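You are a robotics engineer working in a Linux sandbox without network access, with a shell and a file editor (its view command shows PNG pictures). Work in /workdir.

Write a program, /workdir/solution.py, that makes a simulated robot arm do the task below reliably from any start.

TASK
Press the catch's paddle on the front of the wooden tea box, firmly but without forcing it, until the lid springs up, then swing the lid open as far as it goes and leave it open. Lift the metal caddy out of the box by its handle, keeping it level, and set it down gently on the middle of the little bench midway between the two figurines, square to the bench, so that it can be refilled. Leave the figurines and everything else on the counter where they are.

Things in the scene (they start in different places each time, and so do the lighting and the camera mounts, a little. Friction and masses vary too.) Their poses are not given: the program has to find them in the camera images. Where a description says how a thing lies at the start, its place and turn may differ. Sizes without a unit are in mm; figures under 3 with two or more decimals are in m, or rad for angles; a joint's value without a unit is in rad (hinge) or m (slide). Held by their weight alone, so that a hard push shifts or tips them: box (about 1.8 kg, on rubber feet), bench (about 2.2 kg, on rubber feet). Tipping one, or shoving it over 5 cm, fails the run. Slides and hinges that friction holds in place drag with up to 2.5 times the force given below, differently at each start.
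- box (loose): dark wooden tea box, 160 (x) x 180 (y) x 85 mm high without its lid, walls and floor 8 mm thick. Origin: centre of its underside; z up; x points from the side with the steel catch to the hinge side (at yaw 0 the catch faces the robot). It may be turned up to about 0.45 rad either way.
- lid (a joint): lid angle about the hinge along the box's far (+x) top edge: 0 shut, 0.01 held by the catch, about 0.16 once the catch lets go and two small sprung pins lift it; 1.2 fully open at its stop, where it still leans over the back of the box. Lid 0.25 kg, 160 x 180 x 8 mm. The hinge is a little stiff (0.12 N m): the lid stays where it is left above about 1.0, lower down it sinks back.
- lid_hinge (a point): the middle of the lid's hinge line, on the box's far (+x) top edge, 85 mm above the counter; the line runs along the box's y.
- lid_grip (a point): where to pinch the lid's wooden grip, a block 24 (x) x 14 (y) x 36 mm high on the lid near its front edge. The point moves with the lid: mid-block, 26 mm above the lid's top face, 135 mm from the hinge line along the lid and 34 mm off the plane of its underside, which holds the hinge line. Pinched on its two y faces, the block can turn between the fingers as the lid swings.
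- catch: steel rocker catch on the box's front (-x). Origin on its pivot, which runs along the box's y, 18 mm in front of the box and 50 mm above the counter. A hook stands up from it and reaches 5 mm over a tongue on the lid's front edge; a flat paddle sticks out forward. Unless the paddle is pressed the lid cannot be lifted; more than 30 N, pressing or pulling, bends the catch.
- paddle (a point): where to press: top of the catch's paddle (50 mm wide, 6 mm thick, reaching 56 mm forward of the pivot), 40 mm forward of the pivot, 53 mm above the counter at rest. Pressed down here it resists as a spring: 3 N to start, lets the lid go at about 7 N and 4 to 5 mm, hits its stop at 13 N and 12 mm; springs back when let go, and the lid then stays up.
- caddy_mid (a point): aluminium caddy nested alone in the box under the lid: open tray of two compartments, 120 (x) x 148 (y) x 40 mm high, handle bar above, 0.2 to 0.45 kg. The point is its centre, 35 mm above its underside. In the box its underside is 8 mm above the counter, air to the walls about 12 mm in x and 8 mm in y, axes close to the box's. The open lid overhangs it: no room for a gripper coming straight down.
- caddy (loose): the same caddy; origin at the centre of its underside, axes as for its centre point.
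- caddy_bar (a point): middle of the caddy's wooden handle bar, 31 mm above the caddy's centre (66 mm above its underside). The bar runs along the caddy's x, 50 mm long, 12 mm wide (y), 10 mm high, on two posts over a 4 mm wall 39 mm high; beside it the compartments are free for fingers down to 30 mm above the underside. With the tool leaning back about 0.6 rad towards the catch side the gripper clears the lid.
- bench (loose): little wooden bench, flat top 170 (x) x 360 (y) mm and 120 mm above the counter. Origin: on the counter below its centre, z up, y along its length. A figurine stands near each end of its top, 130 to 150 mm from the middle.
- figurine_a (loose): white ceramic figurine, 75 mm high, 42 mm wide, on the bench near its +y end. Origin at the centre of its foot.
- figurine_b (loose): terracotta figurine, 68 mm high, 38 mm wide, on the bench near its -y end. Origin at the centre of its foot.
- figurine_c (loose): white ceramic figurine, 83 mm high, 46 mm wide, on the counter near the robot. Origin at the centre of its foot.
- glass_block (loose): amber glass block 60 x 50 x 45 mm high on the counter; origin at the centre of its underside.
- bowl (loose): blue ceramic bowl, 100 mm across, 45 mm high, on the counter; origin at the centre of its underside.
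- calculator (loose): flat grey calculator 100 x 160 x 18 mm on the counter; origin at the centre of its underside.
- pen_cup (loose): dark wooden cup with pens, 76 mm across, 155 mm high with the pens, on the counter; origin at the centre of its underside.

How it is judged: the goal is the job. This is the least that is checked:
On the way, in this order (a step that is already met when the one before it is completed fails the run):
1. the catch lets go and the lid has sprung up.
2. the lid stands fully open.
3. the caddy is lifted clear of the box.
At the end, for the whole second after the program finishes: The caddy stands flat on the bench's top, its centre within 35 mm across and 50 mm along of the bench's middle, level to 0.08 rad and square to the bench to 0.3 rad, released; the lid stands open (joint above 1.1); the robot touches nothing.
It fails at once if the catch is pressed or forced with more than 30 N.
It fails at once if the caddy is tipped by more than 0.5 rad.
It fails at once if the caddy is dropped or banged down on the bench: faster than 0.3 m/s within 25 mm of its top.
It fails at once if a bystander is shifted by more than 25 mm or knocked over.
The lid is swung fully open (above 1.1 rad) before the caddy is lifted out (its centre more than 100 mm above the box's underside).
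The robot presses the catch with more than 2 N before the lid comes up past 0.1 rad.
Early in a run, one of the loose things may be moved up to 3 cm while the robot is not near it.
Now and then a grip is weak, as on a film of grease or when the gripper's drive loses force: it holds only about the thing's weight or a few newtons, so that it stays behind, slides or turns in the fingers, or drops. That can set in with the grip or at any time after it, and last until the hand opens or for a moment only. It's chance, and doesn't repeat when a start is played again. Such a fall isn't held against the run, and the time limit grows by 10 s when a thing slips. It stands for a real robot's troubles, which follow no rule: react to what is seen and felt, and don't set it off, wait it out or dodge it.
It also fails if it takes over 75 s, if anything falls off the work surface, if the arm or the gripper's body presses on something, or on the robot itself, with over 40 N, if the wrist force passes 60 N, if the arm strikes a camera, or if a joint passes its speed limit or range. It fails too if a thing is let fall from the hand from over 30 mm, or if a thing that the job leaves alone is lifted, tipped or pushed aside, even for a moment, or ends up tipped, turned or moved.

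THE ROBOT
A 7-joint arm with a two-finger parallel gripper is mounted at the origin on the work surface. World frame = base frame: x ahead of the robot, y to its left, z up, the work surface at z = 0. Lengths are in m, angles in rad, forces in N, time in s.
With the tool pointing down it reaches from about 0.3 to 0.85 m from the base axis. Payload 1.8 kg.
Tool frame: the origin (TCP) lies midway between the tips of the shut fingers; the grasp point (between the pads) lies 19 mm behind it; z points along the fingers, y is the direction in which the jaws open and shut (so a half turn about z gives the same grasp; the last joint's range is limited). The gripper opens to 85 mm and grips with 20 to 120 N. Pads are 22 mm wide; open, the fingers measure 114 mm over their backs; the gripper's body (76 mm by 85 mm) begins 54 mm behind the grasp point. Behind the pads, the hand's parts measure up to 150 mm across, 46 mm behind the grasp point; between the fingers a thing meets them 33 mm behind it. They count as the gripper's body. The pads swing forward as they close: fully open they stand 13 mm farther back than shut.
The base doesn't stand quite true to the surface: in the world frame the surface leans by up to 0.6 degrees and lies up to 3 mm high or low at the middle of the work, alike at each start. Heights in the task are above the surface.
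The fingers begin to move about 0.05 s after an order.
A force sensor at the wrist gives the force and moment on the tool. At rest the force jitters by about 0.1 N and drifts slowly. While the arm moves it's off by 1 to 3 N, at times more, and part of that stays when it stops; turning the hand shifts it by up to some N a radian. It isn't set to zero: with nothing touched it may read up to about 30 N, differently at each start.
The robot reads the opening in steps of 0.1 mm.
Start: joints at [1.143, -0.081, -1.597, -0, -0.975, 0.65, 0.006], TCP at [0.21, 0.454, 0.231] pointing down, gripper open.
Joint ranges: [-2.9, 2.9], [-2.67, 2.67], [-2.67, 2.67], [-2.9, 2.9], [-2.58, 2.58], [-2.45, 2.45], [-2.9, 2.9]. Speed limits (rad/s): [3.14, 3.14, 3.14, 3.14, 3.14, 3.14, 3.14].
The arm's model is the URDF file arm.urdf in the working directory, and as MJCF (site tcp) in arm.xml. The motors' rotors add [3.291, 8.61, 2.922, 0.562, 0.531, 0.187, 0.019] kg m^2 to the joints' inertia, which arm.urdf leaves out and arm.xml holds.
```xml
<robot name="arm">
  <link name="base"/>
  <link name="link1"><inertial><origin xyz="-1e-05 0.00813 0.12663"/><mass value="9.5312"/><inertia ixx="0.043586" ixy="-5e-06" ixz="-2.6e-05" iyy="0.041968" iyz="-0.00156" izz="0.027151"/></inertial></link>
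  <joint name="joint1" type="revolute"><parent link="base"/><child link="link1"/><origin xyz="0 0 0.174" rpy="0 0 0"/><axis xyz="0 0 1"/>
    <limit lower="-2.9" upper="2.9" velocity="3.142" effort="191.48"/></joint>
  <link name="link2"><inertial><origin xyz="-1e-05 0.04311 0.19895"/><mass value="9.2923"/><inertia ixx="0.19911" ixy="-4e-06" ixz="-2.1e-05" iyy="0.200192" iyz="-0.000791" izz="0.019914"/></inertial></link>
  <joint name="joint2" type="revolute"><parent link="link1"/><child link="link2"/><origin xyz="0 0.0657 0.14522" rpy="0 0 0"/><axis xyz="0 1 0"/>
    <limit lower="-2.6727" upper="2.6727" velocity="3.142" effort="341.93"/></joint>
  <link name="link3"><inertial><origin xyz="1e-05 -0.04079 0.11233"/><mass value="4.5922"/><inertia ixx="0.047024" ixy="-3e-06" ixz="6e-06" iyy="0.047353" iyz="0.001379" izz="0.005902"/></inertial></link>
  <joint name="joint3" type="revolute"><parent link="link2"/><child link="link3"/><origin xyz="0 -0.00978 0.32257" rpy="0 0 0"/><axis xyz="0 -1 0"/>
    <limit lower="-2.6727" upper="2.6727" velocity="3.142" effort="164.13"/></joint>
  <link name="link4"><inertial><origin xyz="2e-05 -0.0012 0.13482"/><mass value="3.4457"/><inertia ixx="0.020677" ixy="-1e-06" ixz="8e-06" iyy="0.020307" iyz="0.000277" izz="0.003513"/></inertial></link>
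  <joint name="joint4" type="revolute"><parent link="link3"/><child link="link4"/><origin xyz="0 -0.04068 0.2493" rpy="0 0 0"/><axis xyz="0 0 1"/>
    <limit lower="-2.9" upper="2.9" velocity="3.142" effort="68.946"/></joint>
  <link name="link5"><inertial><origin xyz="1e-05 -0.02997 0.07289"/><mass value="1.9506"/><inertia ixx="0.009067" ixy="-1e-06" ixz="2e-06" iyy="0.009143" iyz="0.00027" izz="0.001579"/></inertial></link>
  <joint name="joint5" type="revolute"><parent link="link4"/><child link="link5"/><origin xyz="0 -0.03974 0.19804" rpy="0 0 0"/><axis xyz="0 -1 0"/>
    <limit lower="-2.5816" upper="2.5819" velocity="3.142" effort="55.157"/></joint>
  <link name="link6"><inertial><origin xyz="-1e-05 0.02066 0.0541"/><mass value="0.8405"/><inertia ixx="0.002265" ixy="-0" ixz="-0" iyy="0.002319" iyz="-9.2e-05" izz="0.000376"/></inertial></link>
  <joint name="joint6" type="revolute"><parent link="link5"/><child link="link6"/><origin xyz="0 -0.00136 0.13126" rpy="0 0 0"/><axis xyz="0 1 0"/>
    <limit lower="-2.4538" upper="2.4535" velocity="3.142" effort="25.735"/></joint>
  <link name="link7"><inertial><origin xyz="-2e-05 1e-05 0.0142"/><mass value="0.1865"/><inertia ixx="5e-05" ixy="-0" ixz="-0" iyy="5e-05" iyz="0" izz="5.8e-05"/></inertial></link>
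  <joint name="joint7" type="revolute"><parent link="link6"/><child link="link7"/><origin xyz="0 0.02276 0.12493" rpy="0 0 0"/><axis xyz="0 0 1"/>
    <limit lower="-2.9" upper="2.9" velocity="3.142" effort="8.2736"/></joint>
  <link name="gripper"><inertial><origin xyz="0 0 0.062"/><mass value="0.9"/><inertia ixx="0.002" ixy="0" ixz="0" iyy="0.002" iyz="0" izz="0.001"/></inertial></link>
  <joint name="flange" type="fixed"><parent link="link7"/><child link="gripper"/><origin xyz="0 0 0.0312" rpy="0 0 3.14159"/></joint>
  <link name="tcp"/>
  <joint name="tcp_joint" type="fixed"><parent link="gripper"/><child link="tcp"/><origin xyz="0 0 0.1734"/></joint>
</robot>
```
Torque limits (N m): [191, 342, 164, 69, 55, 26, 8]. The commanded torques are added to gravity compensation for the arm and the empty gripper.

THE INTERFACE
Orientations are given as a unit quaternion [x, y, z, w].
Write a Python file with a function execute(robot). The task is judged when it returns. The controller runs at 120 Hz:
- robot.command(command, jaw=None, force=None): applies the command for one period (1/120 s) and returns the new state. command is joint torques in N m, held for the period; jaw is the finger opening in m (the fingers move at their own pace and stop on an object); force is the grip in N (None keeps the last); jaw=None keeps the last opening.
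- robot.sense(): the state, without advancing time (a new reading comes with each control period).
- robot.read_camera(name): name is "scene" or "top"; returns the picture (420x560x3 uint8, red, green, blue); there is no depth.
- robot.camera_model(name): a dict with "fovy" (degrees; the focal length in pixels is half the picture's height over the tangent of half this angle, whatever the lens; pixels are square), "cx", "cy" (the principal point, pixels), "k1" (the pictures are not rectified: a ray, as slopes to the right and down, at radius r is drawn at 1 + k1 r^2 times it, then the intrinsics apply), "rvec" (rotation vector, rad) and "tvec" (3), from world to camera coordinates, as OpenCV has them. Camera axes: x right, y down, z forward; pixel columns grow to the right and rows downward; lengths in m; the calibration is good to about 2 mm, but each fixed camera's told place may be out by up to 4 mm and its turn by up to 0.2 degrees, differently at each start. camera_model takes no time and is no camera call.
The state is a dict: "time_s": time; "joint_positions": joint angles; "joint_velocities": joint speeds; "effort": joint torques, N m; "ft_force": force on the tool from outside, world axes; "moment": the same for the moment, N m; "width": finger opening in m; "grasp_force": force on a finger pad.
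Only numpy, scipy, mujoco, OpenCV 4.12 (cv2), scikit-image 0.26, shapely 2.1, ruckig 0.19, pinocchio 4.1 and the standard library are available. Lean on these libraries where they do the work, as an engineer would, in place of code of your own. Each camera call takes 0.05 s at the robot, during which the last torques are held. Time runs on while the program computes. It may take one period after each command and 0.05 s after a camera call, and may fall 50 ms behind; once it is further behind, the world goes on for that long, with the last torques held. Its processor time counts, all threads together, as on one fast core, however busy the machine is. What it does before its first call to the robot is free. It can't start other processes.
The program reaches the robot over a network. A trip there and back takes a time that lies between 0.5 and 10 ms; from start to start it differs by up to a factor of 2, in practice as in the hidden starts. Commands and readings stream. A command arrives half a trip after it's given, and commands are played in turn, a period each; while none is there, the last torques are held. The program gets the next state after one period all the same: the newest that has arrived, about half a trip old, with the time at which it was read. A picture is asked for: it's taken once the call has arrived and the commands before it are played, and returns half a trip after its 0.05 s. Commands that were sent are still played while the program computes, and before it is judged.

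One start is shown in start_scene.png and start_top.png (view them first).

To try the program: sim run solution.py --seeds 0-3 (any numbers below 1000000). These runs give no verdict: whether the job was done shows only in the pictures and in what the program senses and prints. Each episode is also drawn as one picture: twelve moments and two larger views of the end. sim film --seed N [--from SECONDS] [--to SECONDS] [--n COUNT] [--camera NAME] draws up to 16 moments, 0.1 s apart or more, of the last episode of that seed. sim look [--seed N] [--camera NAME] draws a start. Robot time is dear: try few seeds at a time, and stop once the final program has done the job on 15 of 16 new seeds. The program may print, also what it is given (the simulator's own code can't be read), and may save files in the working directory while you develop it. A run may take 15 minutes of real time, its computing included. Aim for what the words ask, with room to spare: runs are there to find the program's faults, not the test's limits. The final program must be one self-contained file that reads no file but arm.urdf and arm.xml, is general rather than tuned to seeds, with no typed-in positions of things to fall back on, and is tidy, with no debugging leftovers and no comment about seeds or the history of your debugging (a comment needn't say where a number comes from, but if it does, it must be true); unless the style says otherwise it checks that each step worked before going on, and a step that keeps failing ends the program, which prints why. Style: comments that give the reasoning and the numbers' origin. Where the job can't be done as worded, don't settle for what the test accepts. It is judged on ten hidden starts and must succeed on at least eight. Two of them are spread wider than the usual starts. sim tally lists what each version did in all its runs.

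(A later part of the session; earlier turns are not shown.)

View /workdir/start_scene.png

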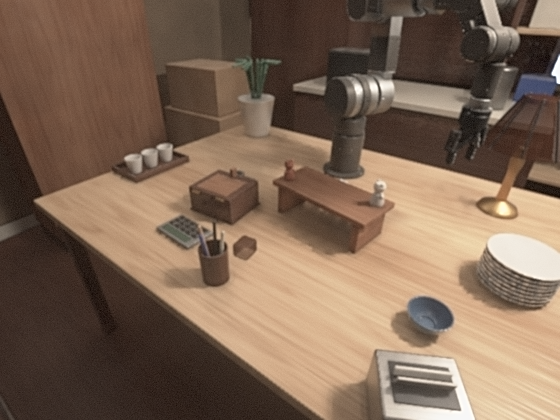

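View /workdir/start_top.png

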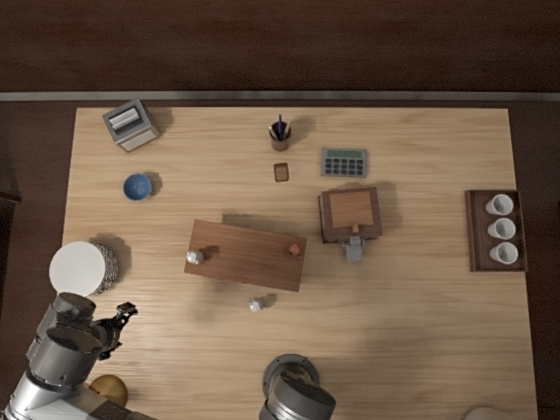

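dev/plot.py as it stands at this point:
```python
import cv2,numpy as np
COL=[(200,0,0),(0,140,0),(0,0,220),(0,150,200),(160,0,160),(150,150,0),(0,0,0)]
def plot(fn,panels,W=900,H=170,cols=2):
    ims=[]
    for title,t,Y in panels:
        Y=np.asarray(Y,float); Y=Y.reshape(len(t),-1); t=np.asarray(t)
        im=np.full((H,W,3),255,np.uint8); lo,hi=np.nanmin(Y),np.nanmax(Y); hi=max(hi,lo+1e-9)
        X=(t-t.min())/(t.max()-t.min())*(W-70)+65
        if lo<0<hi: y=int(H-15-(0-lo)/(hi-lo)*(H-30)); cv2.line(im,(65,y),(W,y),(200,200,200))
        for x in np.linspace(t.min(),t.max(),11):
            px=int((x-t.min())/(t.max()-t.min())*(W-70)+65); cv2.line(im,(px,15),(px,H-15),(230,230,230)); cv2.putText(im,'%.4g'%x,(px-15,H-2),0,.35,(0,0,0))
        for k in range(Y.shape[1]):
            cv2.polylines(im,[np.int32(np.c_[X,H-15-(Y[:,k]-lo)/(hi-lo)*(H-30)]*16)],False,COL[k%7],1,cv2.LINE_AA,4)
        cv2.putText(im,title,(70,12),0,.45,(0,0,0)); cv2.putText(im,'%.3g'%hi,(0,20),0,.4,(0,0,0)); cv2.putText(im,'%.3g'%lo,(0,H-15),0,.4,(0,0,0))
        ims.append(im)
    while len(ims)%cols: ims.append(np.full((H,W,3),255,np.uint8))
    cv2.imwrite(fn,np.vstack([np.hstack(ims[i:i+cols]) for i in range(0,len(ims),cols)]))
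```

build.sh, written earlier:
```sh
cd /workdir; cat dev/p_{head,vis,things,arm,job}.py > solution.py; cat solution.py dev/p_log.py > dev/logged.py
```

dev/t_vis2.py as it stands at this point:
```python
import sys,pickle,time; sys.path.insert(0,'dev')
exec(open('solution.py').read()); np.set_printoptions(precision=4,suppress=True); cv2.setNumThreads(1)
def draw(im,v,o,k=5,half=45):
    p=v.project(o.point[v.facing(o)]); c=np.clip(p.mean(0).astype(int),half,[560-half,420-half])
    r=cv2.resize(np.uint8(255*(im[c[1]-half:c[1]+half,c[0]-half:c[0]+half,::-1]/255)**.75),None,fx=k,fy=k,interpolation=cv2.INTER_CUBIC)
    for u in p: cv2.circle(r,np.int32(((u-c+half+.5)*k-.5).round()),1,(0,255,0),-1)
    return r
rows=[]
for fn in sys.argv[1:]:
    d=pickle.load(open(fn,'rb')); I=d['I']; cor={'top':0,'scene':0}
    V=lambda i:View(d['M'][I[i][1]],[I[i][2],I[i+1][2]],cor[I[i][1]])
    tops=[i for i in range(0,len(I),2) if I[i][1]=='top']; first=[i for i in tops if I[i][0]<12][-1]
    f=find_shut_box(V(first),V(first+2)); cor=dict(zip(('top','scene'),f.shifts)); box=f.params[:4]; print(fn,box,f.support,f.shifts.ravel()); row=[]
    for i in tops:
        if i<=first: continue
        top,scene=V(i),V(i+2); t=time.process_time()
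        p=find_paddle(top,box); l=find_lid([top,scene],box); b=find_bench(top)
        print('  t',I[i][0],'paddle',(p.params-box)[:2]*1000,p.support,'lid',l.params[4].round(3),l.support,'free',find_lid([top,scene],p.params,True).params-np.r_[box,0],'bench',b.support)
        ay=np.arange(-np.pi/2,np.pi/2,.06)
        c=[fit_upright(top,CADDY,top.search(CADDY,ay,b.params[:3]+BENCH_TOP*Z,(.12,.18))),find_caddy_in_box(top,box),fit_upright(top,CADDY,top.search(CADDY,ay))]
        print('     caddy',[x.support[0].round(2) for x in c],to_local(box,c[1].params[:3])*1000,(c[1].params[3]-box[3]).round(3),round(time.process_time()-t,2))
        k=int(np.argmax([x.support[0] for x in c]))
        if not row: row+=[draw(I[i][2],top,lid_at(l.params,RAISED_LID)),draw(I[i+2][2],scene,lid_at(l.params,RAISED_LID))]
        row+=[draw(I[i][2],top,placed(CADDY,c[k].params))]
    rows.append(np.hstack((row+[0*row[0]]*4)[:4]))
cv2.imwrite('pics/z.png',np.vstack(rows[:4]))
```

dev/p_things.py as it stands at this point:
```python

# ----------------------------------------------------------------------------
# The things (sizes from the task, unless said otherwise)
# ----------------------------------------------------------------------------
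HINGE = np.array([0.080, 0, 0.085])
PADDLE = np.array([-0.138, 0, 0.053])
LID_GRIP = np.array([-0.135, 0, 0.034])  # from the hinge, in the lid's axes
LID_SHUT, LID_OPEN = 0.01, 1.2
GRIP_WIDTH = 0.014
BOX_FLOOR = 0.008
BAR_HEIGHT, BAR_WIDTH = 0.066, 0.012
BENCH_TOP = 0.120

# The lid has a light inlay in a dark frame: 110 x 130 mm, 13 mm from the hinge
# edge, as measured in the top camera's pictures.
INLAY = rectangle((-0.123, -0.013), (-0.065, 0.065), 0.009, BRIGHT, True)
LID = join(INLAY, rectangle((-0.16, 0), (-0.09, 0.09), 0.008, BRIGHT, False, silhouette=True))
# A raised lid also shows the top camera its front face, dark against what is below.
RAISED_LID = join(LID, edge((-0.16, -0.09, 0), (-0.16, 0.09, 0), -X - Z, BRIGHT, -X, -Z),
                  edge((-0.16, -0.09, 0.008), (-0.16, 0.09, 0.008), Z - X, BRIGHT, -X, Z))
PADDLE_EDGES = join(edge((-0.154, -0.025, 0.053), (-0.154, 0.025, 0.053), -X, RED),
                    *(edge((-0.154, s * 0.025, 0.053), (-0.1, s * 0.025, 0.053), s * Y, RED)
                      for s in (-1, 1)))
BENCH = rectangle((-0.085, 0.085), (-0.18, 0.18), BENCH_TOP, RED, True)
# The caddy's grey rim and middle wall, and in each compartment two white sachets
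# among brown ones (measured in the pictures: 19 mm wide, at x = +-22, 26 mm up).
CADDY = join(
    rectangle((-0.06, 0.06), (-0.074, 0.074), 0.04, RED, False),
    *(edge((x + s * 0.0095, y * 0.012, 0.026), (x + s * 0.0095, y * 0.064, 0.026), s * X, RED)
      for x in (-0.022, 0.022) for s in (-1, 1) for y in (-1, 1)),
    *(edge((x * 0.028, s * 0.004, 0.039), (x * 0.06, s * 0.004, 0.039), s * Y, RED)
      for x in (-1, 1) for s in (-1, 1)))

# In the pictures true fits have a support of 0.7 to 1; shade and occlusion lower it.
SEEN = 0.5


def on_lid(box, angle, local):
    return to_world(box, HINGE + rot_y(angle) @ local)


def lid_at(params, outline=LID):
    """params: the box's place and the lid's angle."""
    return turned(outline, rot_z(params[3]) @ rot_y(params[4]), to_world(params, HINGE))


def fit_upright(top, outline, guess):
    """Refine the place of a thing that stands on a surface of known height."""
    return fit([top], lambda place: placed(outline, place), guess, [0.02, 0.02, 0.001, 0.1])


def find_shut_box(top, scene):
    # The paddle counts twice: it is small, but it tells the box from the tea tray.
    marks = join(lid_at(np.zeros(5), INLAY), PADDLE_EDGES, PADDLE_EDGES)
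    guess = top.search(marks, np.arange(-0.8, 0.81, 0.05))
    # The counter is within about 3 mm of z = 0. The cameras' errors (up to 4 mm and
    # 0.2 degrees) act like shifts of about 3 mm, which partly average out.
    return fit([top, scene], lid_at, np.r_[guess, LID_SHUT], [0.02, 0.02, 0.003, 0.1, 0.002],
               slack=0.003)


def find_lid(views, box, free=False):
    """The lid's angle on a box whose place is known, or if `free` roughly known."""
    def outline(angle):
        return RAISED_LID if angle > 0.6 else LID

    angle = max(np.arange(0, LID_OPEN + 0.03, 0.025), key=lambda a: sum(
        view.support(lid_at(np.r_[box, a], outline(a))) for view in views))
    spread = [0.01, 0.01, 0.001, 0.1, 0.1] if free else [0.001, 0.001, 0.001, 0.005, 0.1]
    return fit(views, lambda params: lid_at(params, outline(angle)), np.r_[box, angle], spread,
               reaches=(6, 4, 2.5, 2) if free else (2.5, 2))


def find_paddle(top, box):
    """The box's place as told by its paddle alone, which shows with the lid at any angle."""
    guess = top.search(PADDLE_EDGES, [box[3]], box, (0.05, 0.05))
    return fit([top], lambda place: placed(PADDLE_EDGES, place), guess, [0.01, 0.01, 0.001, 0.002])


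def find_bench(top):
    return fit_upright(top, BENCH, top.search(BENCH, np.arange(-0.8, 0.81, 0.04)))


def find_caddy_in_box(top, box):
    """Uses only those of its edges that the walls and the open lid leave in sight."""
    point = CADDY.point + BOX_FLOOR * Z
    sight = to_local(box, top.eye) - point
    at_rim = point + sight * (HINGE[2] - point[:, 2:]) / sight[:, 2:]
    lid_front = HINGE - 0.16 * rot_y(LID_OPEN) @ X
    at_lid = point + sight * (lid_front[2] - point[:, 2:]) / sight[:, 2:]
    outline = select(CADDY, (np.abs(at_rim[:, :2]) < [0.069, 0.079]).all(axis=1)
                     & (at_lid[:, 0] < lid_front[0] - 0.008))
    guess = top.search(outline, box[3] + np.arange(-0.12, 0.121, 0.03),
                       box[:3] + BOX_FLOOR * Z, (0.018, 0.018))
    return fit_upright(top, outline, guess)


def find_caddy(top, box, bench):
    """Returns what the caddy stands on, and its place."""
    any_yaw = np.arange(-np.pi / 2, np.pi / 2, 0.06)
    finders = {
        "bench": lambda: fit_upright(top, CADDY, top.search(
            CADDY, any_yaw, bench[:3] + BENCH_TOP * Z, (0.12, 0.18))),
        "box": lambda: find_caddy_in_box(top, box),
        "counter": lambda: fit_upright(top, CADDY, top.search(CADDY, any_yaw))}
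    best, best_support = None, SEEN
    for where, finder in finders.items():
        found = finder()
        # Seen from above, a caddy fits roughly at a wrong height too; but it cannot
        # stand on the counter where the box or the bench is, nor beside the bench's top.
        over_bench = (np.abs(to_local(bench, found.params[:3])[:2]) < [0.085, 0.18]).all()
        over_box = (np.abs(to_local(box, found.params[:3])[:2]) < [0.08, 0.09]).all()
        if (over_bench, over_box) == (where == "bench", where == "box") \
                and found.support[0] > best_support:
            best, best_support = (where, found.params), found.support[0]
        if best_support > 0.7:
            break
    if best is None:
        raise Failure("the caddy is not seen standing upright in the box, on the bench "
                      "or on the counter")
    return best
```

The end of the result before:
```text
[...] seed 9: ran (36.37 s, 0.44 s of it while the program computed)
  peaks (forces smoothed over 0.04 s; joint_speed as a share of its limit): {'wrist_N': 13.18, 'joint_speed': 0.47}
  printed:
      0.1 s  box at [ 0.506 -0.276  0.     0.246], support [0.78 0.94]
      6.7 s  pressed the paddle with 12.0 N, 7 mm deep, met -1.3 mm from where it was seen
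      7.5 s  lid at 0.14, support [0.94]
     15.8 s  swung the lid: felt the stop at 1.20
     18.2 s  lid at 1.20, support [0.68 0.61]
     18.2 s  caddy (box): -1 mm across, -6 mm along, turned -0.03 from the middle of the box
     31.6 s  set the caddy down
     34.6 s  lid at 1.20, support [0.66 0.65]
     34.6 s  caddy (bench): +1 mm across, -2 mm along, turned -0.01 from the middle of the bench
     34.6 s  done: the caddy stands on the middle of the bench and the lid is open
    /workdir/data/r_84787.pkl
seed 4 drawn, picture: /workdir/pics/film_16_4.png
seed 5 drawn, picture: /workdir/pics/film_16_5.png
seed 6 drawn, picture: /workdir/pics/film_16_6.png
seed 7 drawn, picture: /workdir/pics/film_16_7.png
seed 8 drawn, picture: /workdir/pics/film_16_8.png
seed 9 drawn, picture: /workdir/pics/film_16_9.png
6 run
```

```bash
cd /workdir; cat > dev/t_lid.py <<'E'
import sys,pickle,glob; sys.path.insert(0,'dev')
src=open('dev/t_vis2.py').read(); exec(src[:src.index('rows=[]')])
T=[]
for fn in sorted(glob.glob('data/r_*.pkl')):
    d=pickle.load(open(fn,'rb')); I=d['I']; cor={'top':0,'scene':0}
    V=lambda i:View(d['M'][I[i][1]],[I[i][2],I[i+1][2]],cor[I[i][1]])
    tops=[i for i in range(0,len(I),2) if I[i][1]=='top']; first=[i for i in tops if I[i][0]<12][-1]
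    f=find_shut_box(V(first),V(first+2)); cor=dict(zip(('top','scene'),f.shifts)); box=f.params[:4]; o=fn
    for i in tops:
        if i<=first: continue
        top,scene=V(i),V(i+2); l=find_lid([top,scene],box); o+='  %.3f %s'%(l.params[4],l.support.round(2))
        if fn[7:12] in('46793','00860','24279','68529') and i==tops[2]: T+=[np.vstack([draw(I[i+k][2],v,lid_at(np.r_[box,1.2],RAISED_LID),6,39) for k,v in((0,top),(2,scene))])]
    print(o)
cv2.imwrite('pics/z.png',np.hstack(T))
E
python dev/t_lid.py
```

View /workdir/pics/z.png

```text
data/r_00860.pkl  1.183 [0.76 0.69]  1.196 [0.29 0.69]
data/r_24279.pkl  1.229 [0.56 0.8 ]  1.230 [0.57 0.79]
data/r_41806.pkl  1.197 [0.57 0.79]  1.201 [0.5 0.8]
data/r_44987.pkl  1.198 [0.72 0.59]  1.201 [0.66 0.59]
data/r_46793.pkl  1.179 [0.76 0.84]  1.076 [0.45 0.84]  1.190 [0.19 0.83]
data/r_65418.pkl  1.210 [0.73 0.7 ]  1.204 [0.64 0.72]
data/r_68529.pkl  1.235 [0.6  0.66]  1.234 [0.57 0.64]
data/r_78727.pkl  1.234 [0.77 0.66]  1.233 [0.78 0.67]
data/r_84787.pkl  1.197 [0.68 0.61]  1.196 [0.66 0.65]
data/r_91892.pkl  1.199 [0.67 0.68]  1.197 [0.62 0.66]
```

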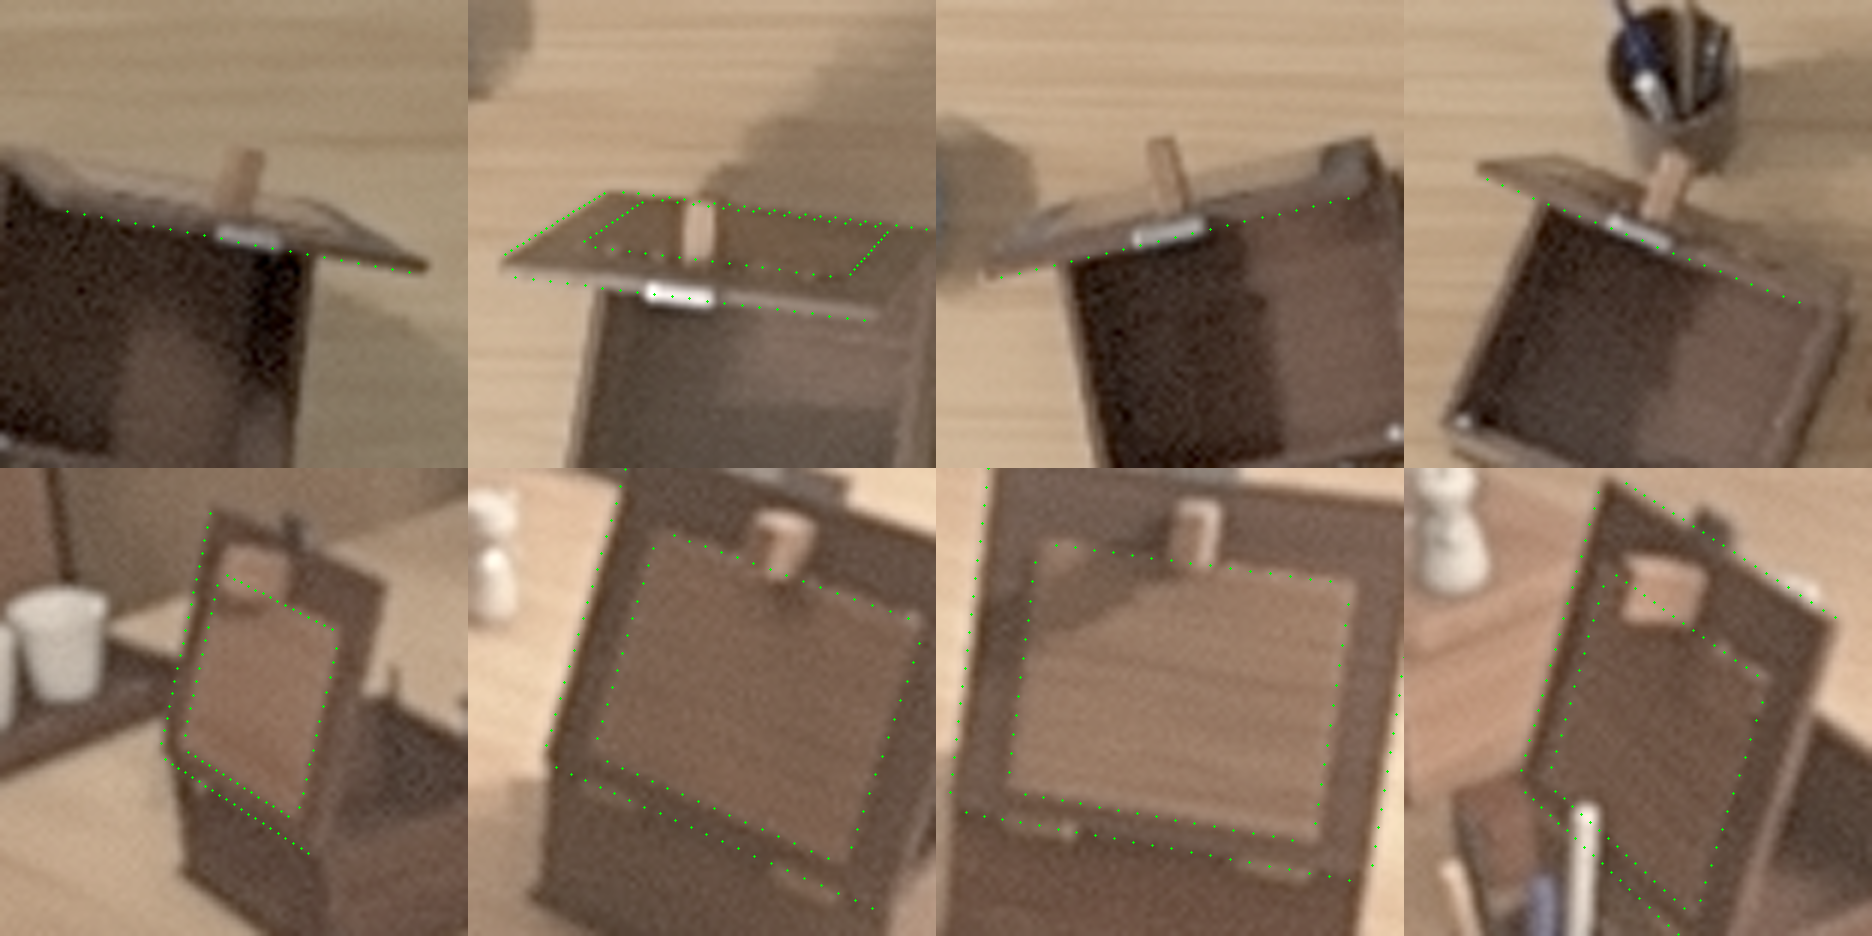

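```bash
cd /workdir; cat > dev/t_tongue.py <<'E'
import sys,pickle,glob; sys.path.insert(0,'dev')
src=open('dev/t_vis2.py').read(); exec(src[:src.index('rows=[]')])
T=[]
for fn in sorted(glob.glob('data/r_*.pkl')):
    d=pickle.load(open(fn,'rb')); I=d['I']; cor={'top':0,'scene':0}
    V=lambda i:View(d['M'][I[i][1]],[I[i][2],I[i+1][2]],cor[I[i][1]])
    tops=[i for i in range(0,len(I),2) if I[i][1]=='top']; first=[i for i in tops if I[i][0]<12][-1]
    f=find_shut_box(V(first),V(first+2)); cor=dict(zip(('top','scene'),f.shifts)); box=f.params[:4]; row=[]
    for i in tops[1:3]:
        top=V(i); zz,yy=np.meshgrid(np.arange(.05,-.03,-.0005),np.arange(.04,-.04,-.0005),indexing='ij')
        P=to_world(box,HINGE+np.stack([0*zz-.168,yy,zz],-1)@rot_y(1.2).T)
        r=cv2.remap(top.channels[1],top.project(P).astype(np.float32),None,cv2.INTER_CUBIC)
        pr=r[:,60:100].mean(1); g=np.gradient(pr); k=slice(70,125); print(fn,zz[k,0][g[k].argmin()].round(4),zz[k,0][g[k].argmax()].round(4),end=' ')
        row.append(r*500+30)
    print(); T.append(np.vstack(row))
cv2.imwrite('pics/z.png',np.hstack(T).clip(0,255).astype(np.uint8))
E
python dev/t_tongue.py
```

View /workdir/pics/z.png

```text
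data/r_00860.pkl 0.0085 -0.0115 data/r_00860.pkl 0.0085 -0.0025 
data/r_24279.pkl 0.011 -0.0005 data/r_24279.pkl 0.011 -0.0035 
data/r_41806.pkl 0.0085 -0.0015 data/r_41806.pkl 0.0085 -0.004 
data/r_44987.pkl 0.012 -0.003 data/r_44987.pkl 0.012 -0.005 
data/r_46793.pkl 0.009 -0.011 data/r_46793.pkl 0.009 -0.003 
data/r_65418.pkl 0.0115 -0.0045 data/r_65418.pkl 0.0115 -0.005 
data/r_68529.pkl 0.0085 -0.0005 data/r_68529.pkl 0.0085 -0.0025 
data/r_78727.pkl 0.008 -0.002 data/r_78727.pkl 0.008 -0.0025 
data/r_84787.pkl 0.01 -0.002 data/r_84787.pkl 0.01 -0.0055 
data/r_91892.pkl 0.01 -0.0 data/r_91892.pkl 0.01 -0.0015
```

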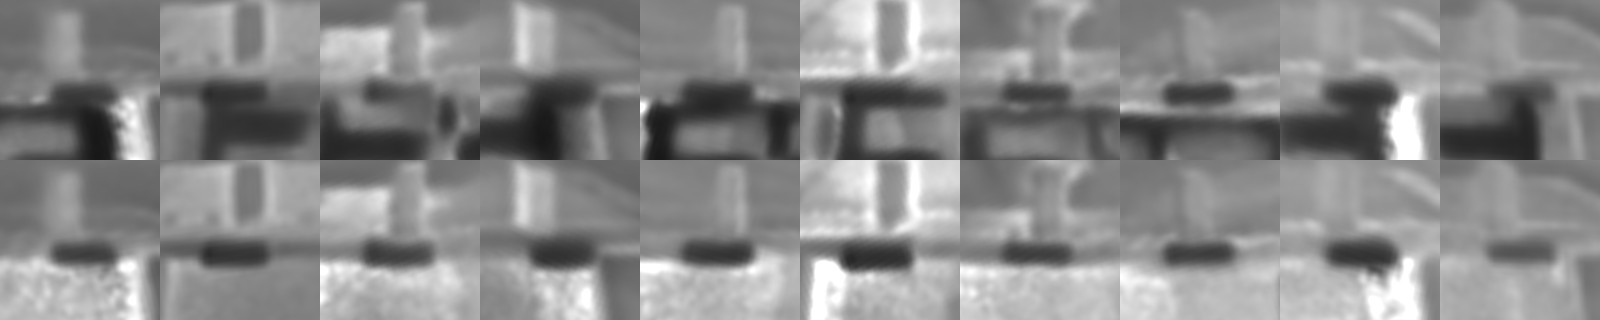

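```bash
cd /workdir; python - <<'E'
s=open('dev/p_things.py').read()
a=s.index("# A raised lid also"); b=s.index("PADDLE_EDGES =")
s=s[:a]+'''# The top camera sees a raised lid nearly edge on, but its steel tongue stands out as
# a grey bar (size as it appears in the pictures). That tells the angle best, so its
# few points count five times; `face` keeps them from the scene camera, behind the lid.
TONGUE = join(*(edge((-0.168, -0.017, z), (-0.168, 0.017, z), rise, RED, face=-X - 0.5 * Z)
                for z, rise in ((0.0095, Z), (-0.003, -Z))))
RAISED_LID = join(LID, *5 * [TONGUE])
'''+s[b:]
open('dev/p_things.py','w').write(s)
E
bash dev/build.sh; python dev/t_lid.py; python dev/t_vis2.py data/r_*.pkl | sed 's/np.float64//g' | cut -c1-170
python - <<'E'
import pickle,glob,numpy as np,sys
sys.path.insert(0,'/workdir/dev'); from plot import plot
P=[]
for fn in sorted(glob.glob('/workdir/data/r_*.pkl')):
    L=pickle.load(open(fn,'rb'))['L']; A={k:np.array([l[k] for l in L]) for k in L[0]}
    P.append((fn,A['time_s'],np.c_[A['F'],A['grasp_force']/6]))
plot('/workdir/pics/p.png',P,H=200)
E
```

View /workdir/pics/p.png

```text
data/r_00860.pkl  1.194 [0.5  0.69]  1.198 [1.   0.69]
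data/r_24279.pkl  1.203 [0.58 0.82]  1.201 [0.65 0.83]
data/r_41806.pkl  1.198 [0.64 0.88]  1.195 [0.69 0.85]
data/r_44987.pkl  1.209 [0.72 0.58]  1.201 [0.75 0.59]
data/r_46793.pkl  1.200 [0.5  0.84]  1.200 [1.   0.83]  1.195 [1.   0.83]
data/r_65418.pkl  1.199 [0.76 0.78]  1.198 [0.73 0.77]
data/r_68529.pkl  1.193 [0.67 0.65]  1.194 [1.   0.64]
data/r_78727.pkl  1.194 [1.   0.73]  1.192 [1.   0.74]
data/r_84787.pkl  1.203 [0.78 0.61]  1.197 [0.73 0.65]
data/r_91892.pkl  1.202 [0.66 0.68]  1.208 [0.75 0.64]
data/r_00860.pkl [ 0.4945 -0.2995  0.0003 -0.1926] [0.9463 0.8502] [ 0.001  -0.0013  0.001  -0.001   0.0012 -0.0012]
  t 18.7167 paddle [ 3.1083 -1.534 ] [0.8879] lid 1.194 [0.5    0.6902] free [ 0.0004 -0.0009  0.0004  0.0071  1.1898] bench [0.6394]
     caddy [(0.22), (0.81), (0.74)] [ 3.0509 -3.8345  8.1274] 0.004 0.35
  t 35.3167 paddle [ 2.1279 -1.0295] [0.952] lid 1.198 [1.     0.6921] free [ 0.0002 -0.0005  0.0005  0.0041  1.1969] bench [0.4385]
     caddy [(0.71), (0.33), (0.47)] [  6.5881 -11.1711   8.0006] -0.051 0.34
data/r_24279.pkl [ 0.4662  0.2764 -0.002  -0.1099] [0.8484 0.8936] [-0.0001  0.0005  0.0012  0.0001 -0.0005  0.0007]
  t 17.3917 paddle [ 0.8115 -0.0714] [0.8987] lid 1.203 [0.5803 0.8242] free [-0.0001 -0.0014  0.0003  0.0055  1.2024] bench [0.9203]
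     caddy [(0.18), (0.91), (0.67)] [-2.6025 -3.4579  8.045 ] -0.02 0.34
  t 34.3 paddle [ 0.4598 -0.3173] [0.9153] lid 1.201 [0.6531 0.829 ] free [-0.     -0.0014  0.0003  0.0033  1.1996] bench [0.9288]
     caddy [(0.85), (0.26), (0.4)] [-1.1099 11.1192  8.0006] -0.016 0.35
data/r_41806.pkl [ 0.5246  0.1431 -0.0011 -0.3613] [0.9574 0.8617] [-0.0015  0.0021  0.0008  0.0017 -0.0021  0.0003]
  t 17.175 paddle [4.3176 0.9518] [0.8498] lid 1.198 [0.6416 0.8817] free [-0.0011 -0.0003  0.0001  0.0041  1.1995] bench [0.8372]
     caddy [(0.21), (0.97), (0.85)] [-0.0304 -0.9422  8.2264] -0.001 0.34
  t 33.7917 paddle [3.9083 0.5446] [0.9188] lid 1.195 [0.6922 0.8514] free [-0.0011 -0.0001  0.0002  0.004   1.1982] bench [0.8308]
     caddy [(0.84), (0.43), (0.45)] [  0.3793 -17.9096   8.0801] 0.009 0.35
data/r_44987.pkl [ 0.5749 -0.3141 -0.0022  0.3994] [0.8455 0.9159] [ 0.0016 -0.002   0.0017 -0.0016  0.0021  0.0004]
  t 18.3917 paddle [1.8286 0.7231] [1.] lid 1.209 [0.7163 0.5798] free [-0.0012  0.0005  0.0001 -0.0064  1.2122] bench [0.8515]
     caddy [(0.22), (0.91), (0.82)] [-3.6709 -1.8221  8.1041] -0.009 0.35
  t 36.325 paddle [1.9429 1.164 ] [1.] lid 1.201 [0.7467 0.588 ] free [-0.0006  0.      0.0001 -0.0034  1.2014] bench [0.8588]
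     caddy [(0.75), (0.27), (0.44)] [-1.7924  8.4719  8.0048] 0.005 0.36
data/r_46793.pkl [ 0.5213  0.2642 -0.0029  0.2596] [0.9076 0.9646] [-0.0015 -0.0001  0.0006  0.0016  0.0001  0.0023]
  t 17.1167 paddle [0.533  1.4114] [1.] lid 1.2 [0.5    0.8406] free [-0.003   0.0004  0.0002 -0.0147  1.2111] bench [0.7462]
     caddy [(0.18), (0.74), (0.75)] [-0.6882 -2.2778  8.2259] -0.003 0.36
  t 33.0583 paddle [0.7174 1.3032] [1.] lid 1.2 [1.    0.833] free [-0.0032  0.0007  0.0002 -0.0195  1.2151] bench [0.822]
     caddy [(0.72), (0.39), (0.46)] [  7.5799 -16.77     8.0187] -0.019 0.35
  t 42.7917 paddle [0.7727 1.5888] [1.] lid 1.195 [1.     0.8284] free [-0.0033  0.0007  0.0001 -0.0203  1.2123] bench [0.8298]
     caddy [(0.75), (0.4), (0.48)] [  5.8458 -16.5744   8.0302] 0.002 0.35
data/r_65418.pkl [ 0.4392  0.288   0.001  -0.4352] [0.9212 0.8617] [-0.0031  0.0002  0.0023  0.0031 -0.0002 -0.0034]
  t 17.75 paddle [-0.06   -0.1298] [1.] lid 1.199 [0.7605 0.7847] free [-0.0017 -0.0007 -0.     -0.0019  1.2028] bench [0.8507]
     caddy [(0.17), (0.75), (0.69)] [1.2843 1.7246 8.0704] 0.02 0.34
  t 36.2167 paddle [-0.1242 -0.2685] [1.] lid 1.198 [0.7279 0.7657] free [-0.0014 -0.0007  0.0001 -0.0008  1.1984] bench [0.8642]
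     caddy [(0.84), (0.43), (0.44)] [-3.9702 12.5308  8.0046] 0.103 0.35
data/r_68529.pkl [ 0.6096  0.11   -0.001  -0.3768] [0.9034 0.8873] [-0.0011  0.0001  0.0013  0.0012 -0.0001 -0.0003]
  t 17.9833 paddle [ 2.6939 -0.2265] [0.999] lid 1.193 [0.6667 0.6483] free [ 0.0001 -0.001   0.0005  0.0006  1.1911] bench [0.6825]
     caddy [(0.16), (0.97), (0.95)] [0.3883 1.2924 8.1991] -0.001 0.34
  t 34.6583 paddle [ 2.216  -0.0135] [0.9968] lid 1.194 [1.     0.6407] free [-0.0001 -0.0009  0.0004  0.0004  1.1928] bench [0.6985]
     caddy [(0.85), (0.37), (0.4)] [  1.2231 -16.6424   7.9462] -0.009 0.34
data/r_78727.pkl [ 0.5431 -0.1647  0.0006 -0.2449] [0.9426 0.8694] [-0.0019  0.0011 -0.0007  0.002  -0.0011  0.0001]
  t 18.4083 paddle [ 2.0689 -1.3462] [1.] lid 1.194 [1.     0.7342] free [ 0.0024 -0.0001  0.0003 -0.0011  1.1828] bench [0.7635]
     caddy [(0.15), (0.96), (0.94)] [ 2.0519 -1.0423  8.2676] -0.013 0.34
  t 34.35 paddle [ 2.0053 -1.0876] [1.] lid 1.192 [1.     0.7389] free [ 0.0023 -0.0001  0.0003 -0.0016  1.1826] bench [0.748]
     caddy [(0.88), (0.32), (0.43)] [ 21.9408 -16.1139   8.0361] 0.008 0.33
data/r_84787.pkl [ 0.506  -0.2758  0.0001  0.2464] [0.7798 0.9439] [-0.0018  0.0013 -0.001   0.0019 -0.0013  0.0009]
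  t 18.1667 paddle [ 1.6704 -0.054 ] [1.] lid 1.203 [0.7759 0.6105] free [-0.0009  0.0016  0.0005 -0.0015  1.2049] bench [0.639]
     caddy [(0.18), (0.88), (0.71)] [-1.0154 -6.3656  8.1148] -0.034 0.34
  t 34.575 paddle [1.4766 0.1224] [1.] lid 1.197 [0.7293 0.6548] free [-0.0006  0.0012  0.0004 -0.0001  1.1979] bench [0.5653]
     caddy [(0.86), (0.41), (0.45)] [-1.3019  5.1355  8.0055] -0.004 0.34
data/r_91892.pkl [ 0.4919 -0.3192  0.0002  0.074 ] [0.9149 0.9315] [-0.0008  0.0009 -0.001   0.0008 -0.0009  0.0008]
  t 18.6583 paddle [3.515  0.3928] [0.9875] lid 1.202 [0.6593 0.6772] free [-0.001   0.0002  0.0007  0.0027  1.2027] bench [0.8512]
     caddy [(0.18), (0.87), (0.74)] [-2.8478 -4.7541  8.1058] -0.004 0.35
  t 36.7 paddle [4.0008 0.318 ] [0.9869] lid 1.208 [0.7529 0.6444] free [-0.0011  0.001   0.0008  0.0028  1.2101] bench [0.8518]
     caddy [(0.82), (0.23), (0.42)] [ 2.8158 12.3972  8.0506] -0.063 0.35
```

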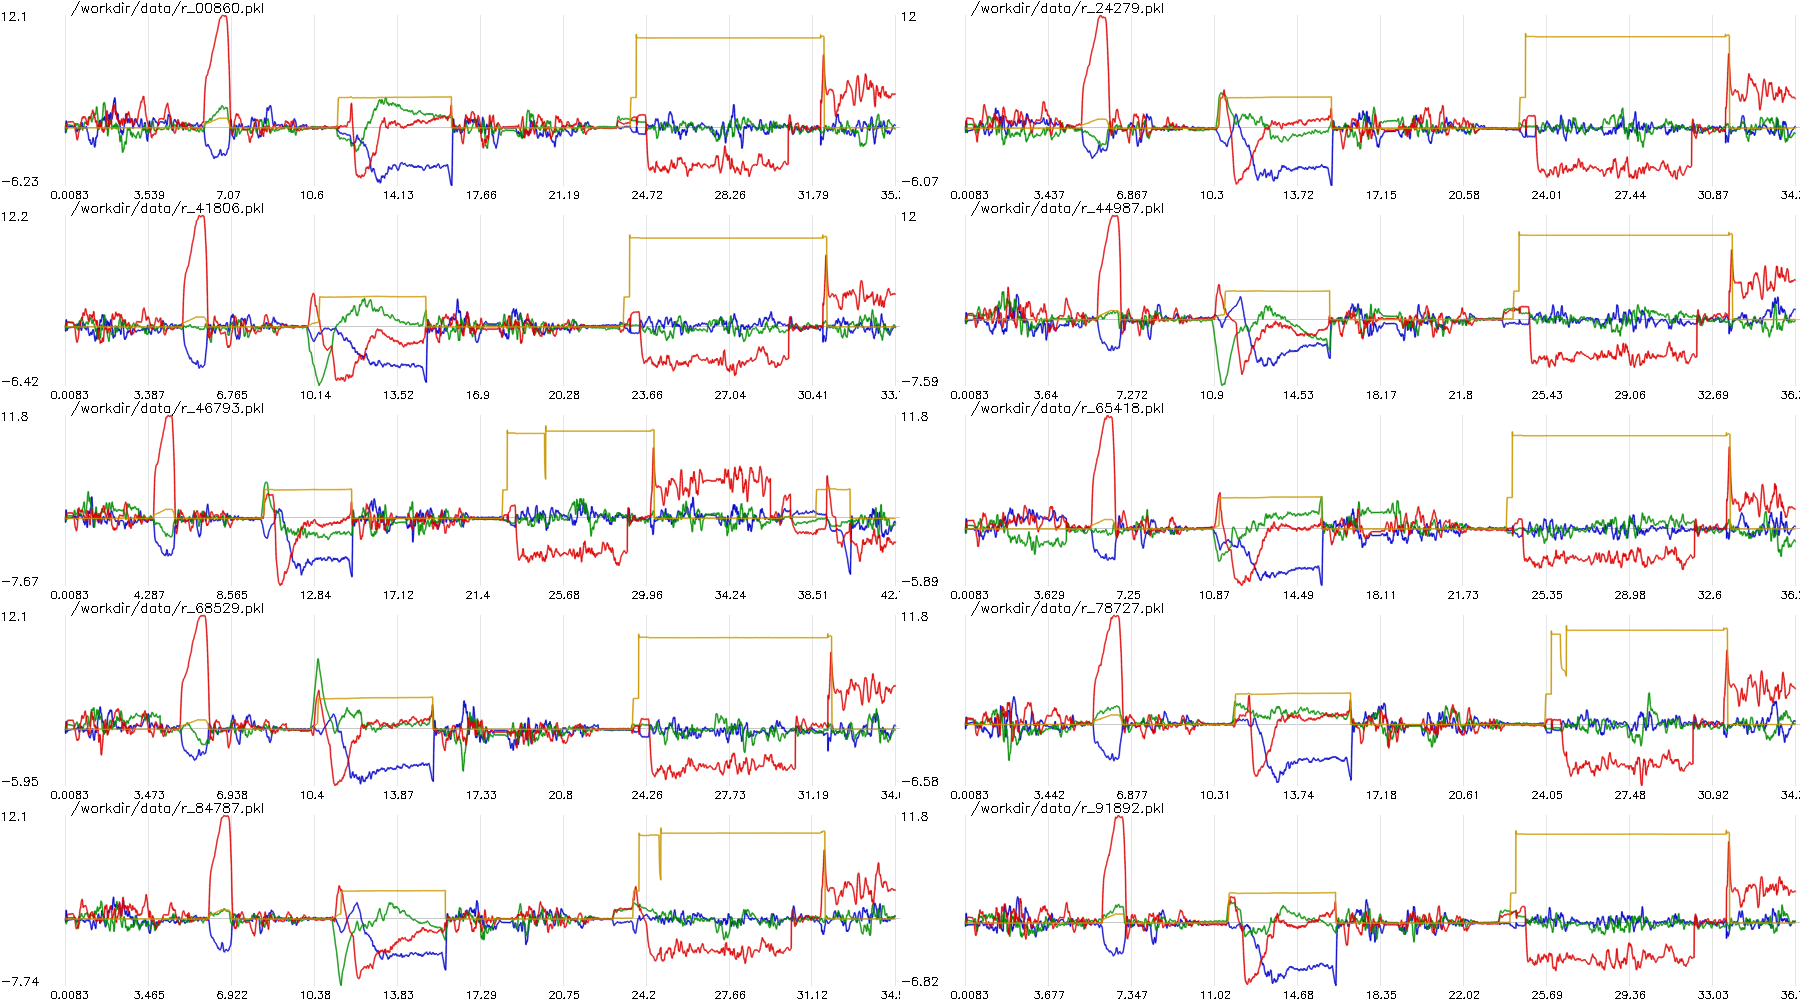

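```bash
cd /workdir; cat > dev/t_b.py <<'E'
import sys,pickle,glob; sys.path.insert(0,'dev')
src=open('dev/t_vis2.py').read(); exec(src[:src.index('rows=[]')]); from plot import plot
T=[];P=[]
for n in('00860','84787','68529'):
    d=pickle.load(open(f'data/r_{n}.pkl','rb')); I=d['I']; col=[]
    for i in (8,12):
        v=View(d['M']['top'],[I[i][2],I[i+1][2]],0); b=find_bench(v); print(n,b.params,b.support)
        im=np.repeat((v.channels[1]*600)[...,None],3,2).clip(0,255)
        col.append(np.hstack([draw(I[i][2],v,placed(BENCH,b.params),2,78),draw(im,v,placed(BENCH,b.params)._replace(face=0*BENCH.face+Z*(np.arange(len(BENCH.face))%12==0)[:,None]),2,78)]))
    T.append(np.vstack(col))
cv2.imwrite('pics/z.png',np.hstack(T))
for fn in sorted(glob.glob('data/r_*.pkl')):
    L=pickle.load(open(fn,'rb'))['L']; A={k:np.array([l[k] for l in L]) for k in L[0]}; t=A['time_s']
    k=np.where(A['grasp_force']>50)[0]; print(fn,'z pick',A['pose'][k[0],2].round(4),'z down',A['pose'][k[-1],2].round(4),A['pose'][k[-1],:2])
    if fn[7:12] in('46793','78727','84787'):
        s=slice(k[0]-30,k[0]+330); P+=[('F,gf/10',t[s],np.c_[A['F'][s],A['grasp_force'][s]/10]),('moment,width',t[s],np.c_[A['moment'][s]-A['moment'][k[0]],(A['width'][s]-.011)*300,A['pose'][s,2]*3])]
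plot('pics/p.png',P,H=250)
E
python dev/t_b.py
```

View /workdir/pics/z.png

View /workdir/pics/p.png

```text
00860 [ 0.6465  0.138   0.0002 -0.2868] [0.6415]
00860 [ 0.5878  0.1552 -0.0001 -0.2912] [0.4318]
84787 [0.5757 0.1505 0.0001 0.2411] [0.6205]
84787 [ 0.5777  0.1511 -0.0001  0.2458] [0.5648]
68529 [ 0.5025 -0.2758 -0.0002 -0.1956] [0.6747]
68529 [ 0.5023 -0.2758 -0.0002 -0.196 ] [0.6906]
data/r_00860.pkl z pick 0.0687 z down 0.1783 [0.6473 0.1366]
data/r_24279.pkl z pick 0.0667 z down 0.1773 [ 0.4497 -0.176 ]
data/r_41806.pkl z pick 0.0677 z down 0.1775 [ 0.4276 -0.1703]
data/r_44987.pkl z pick 0.0696 z down 0.1777 [0.5723 0.315 ]
data/r_46793.pkl z pick 0.0675 z down 0.1818 [ 0.4954 -0.2065]
data/r_65418.pkl z pick 0.0665 z down 0.1777 [ 0.4903 -0.1168]
data/r_68529.pkl z pick 0.0684 z down 0.1783 [ 0.5025 -0.273 ]
data/r_78727.pkl z pick 0.0687 z down 0.1808 [0.5165 0.1783]
data/r_84787.pkl z pick 0.0693 z down 0.1815 [0.5742 0.1481]
data/r_91892.pkl z pick 0.0688 z down 0.177 [0.4541 0.2902]
```

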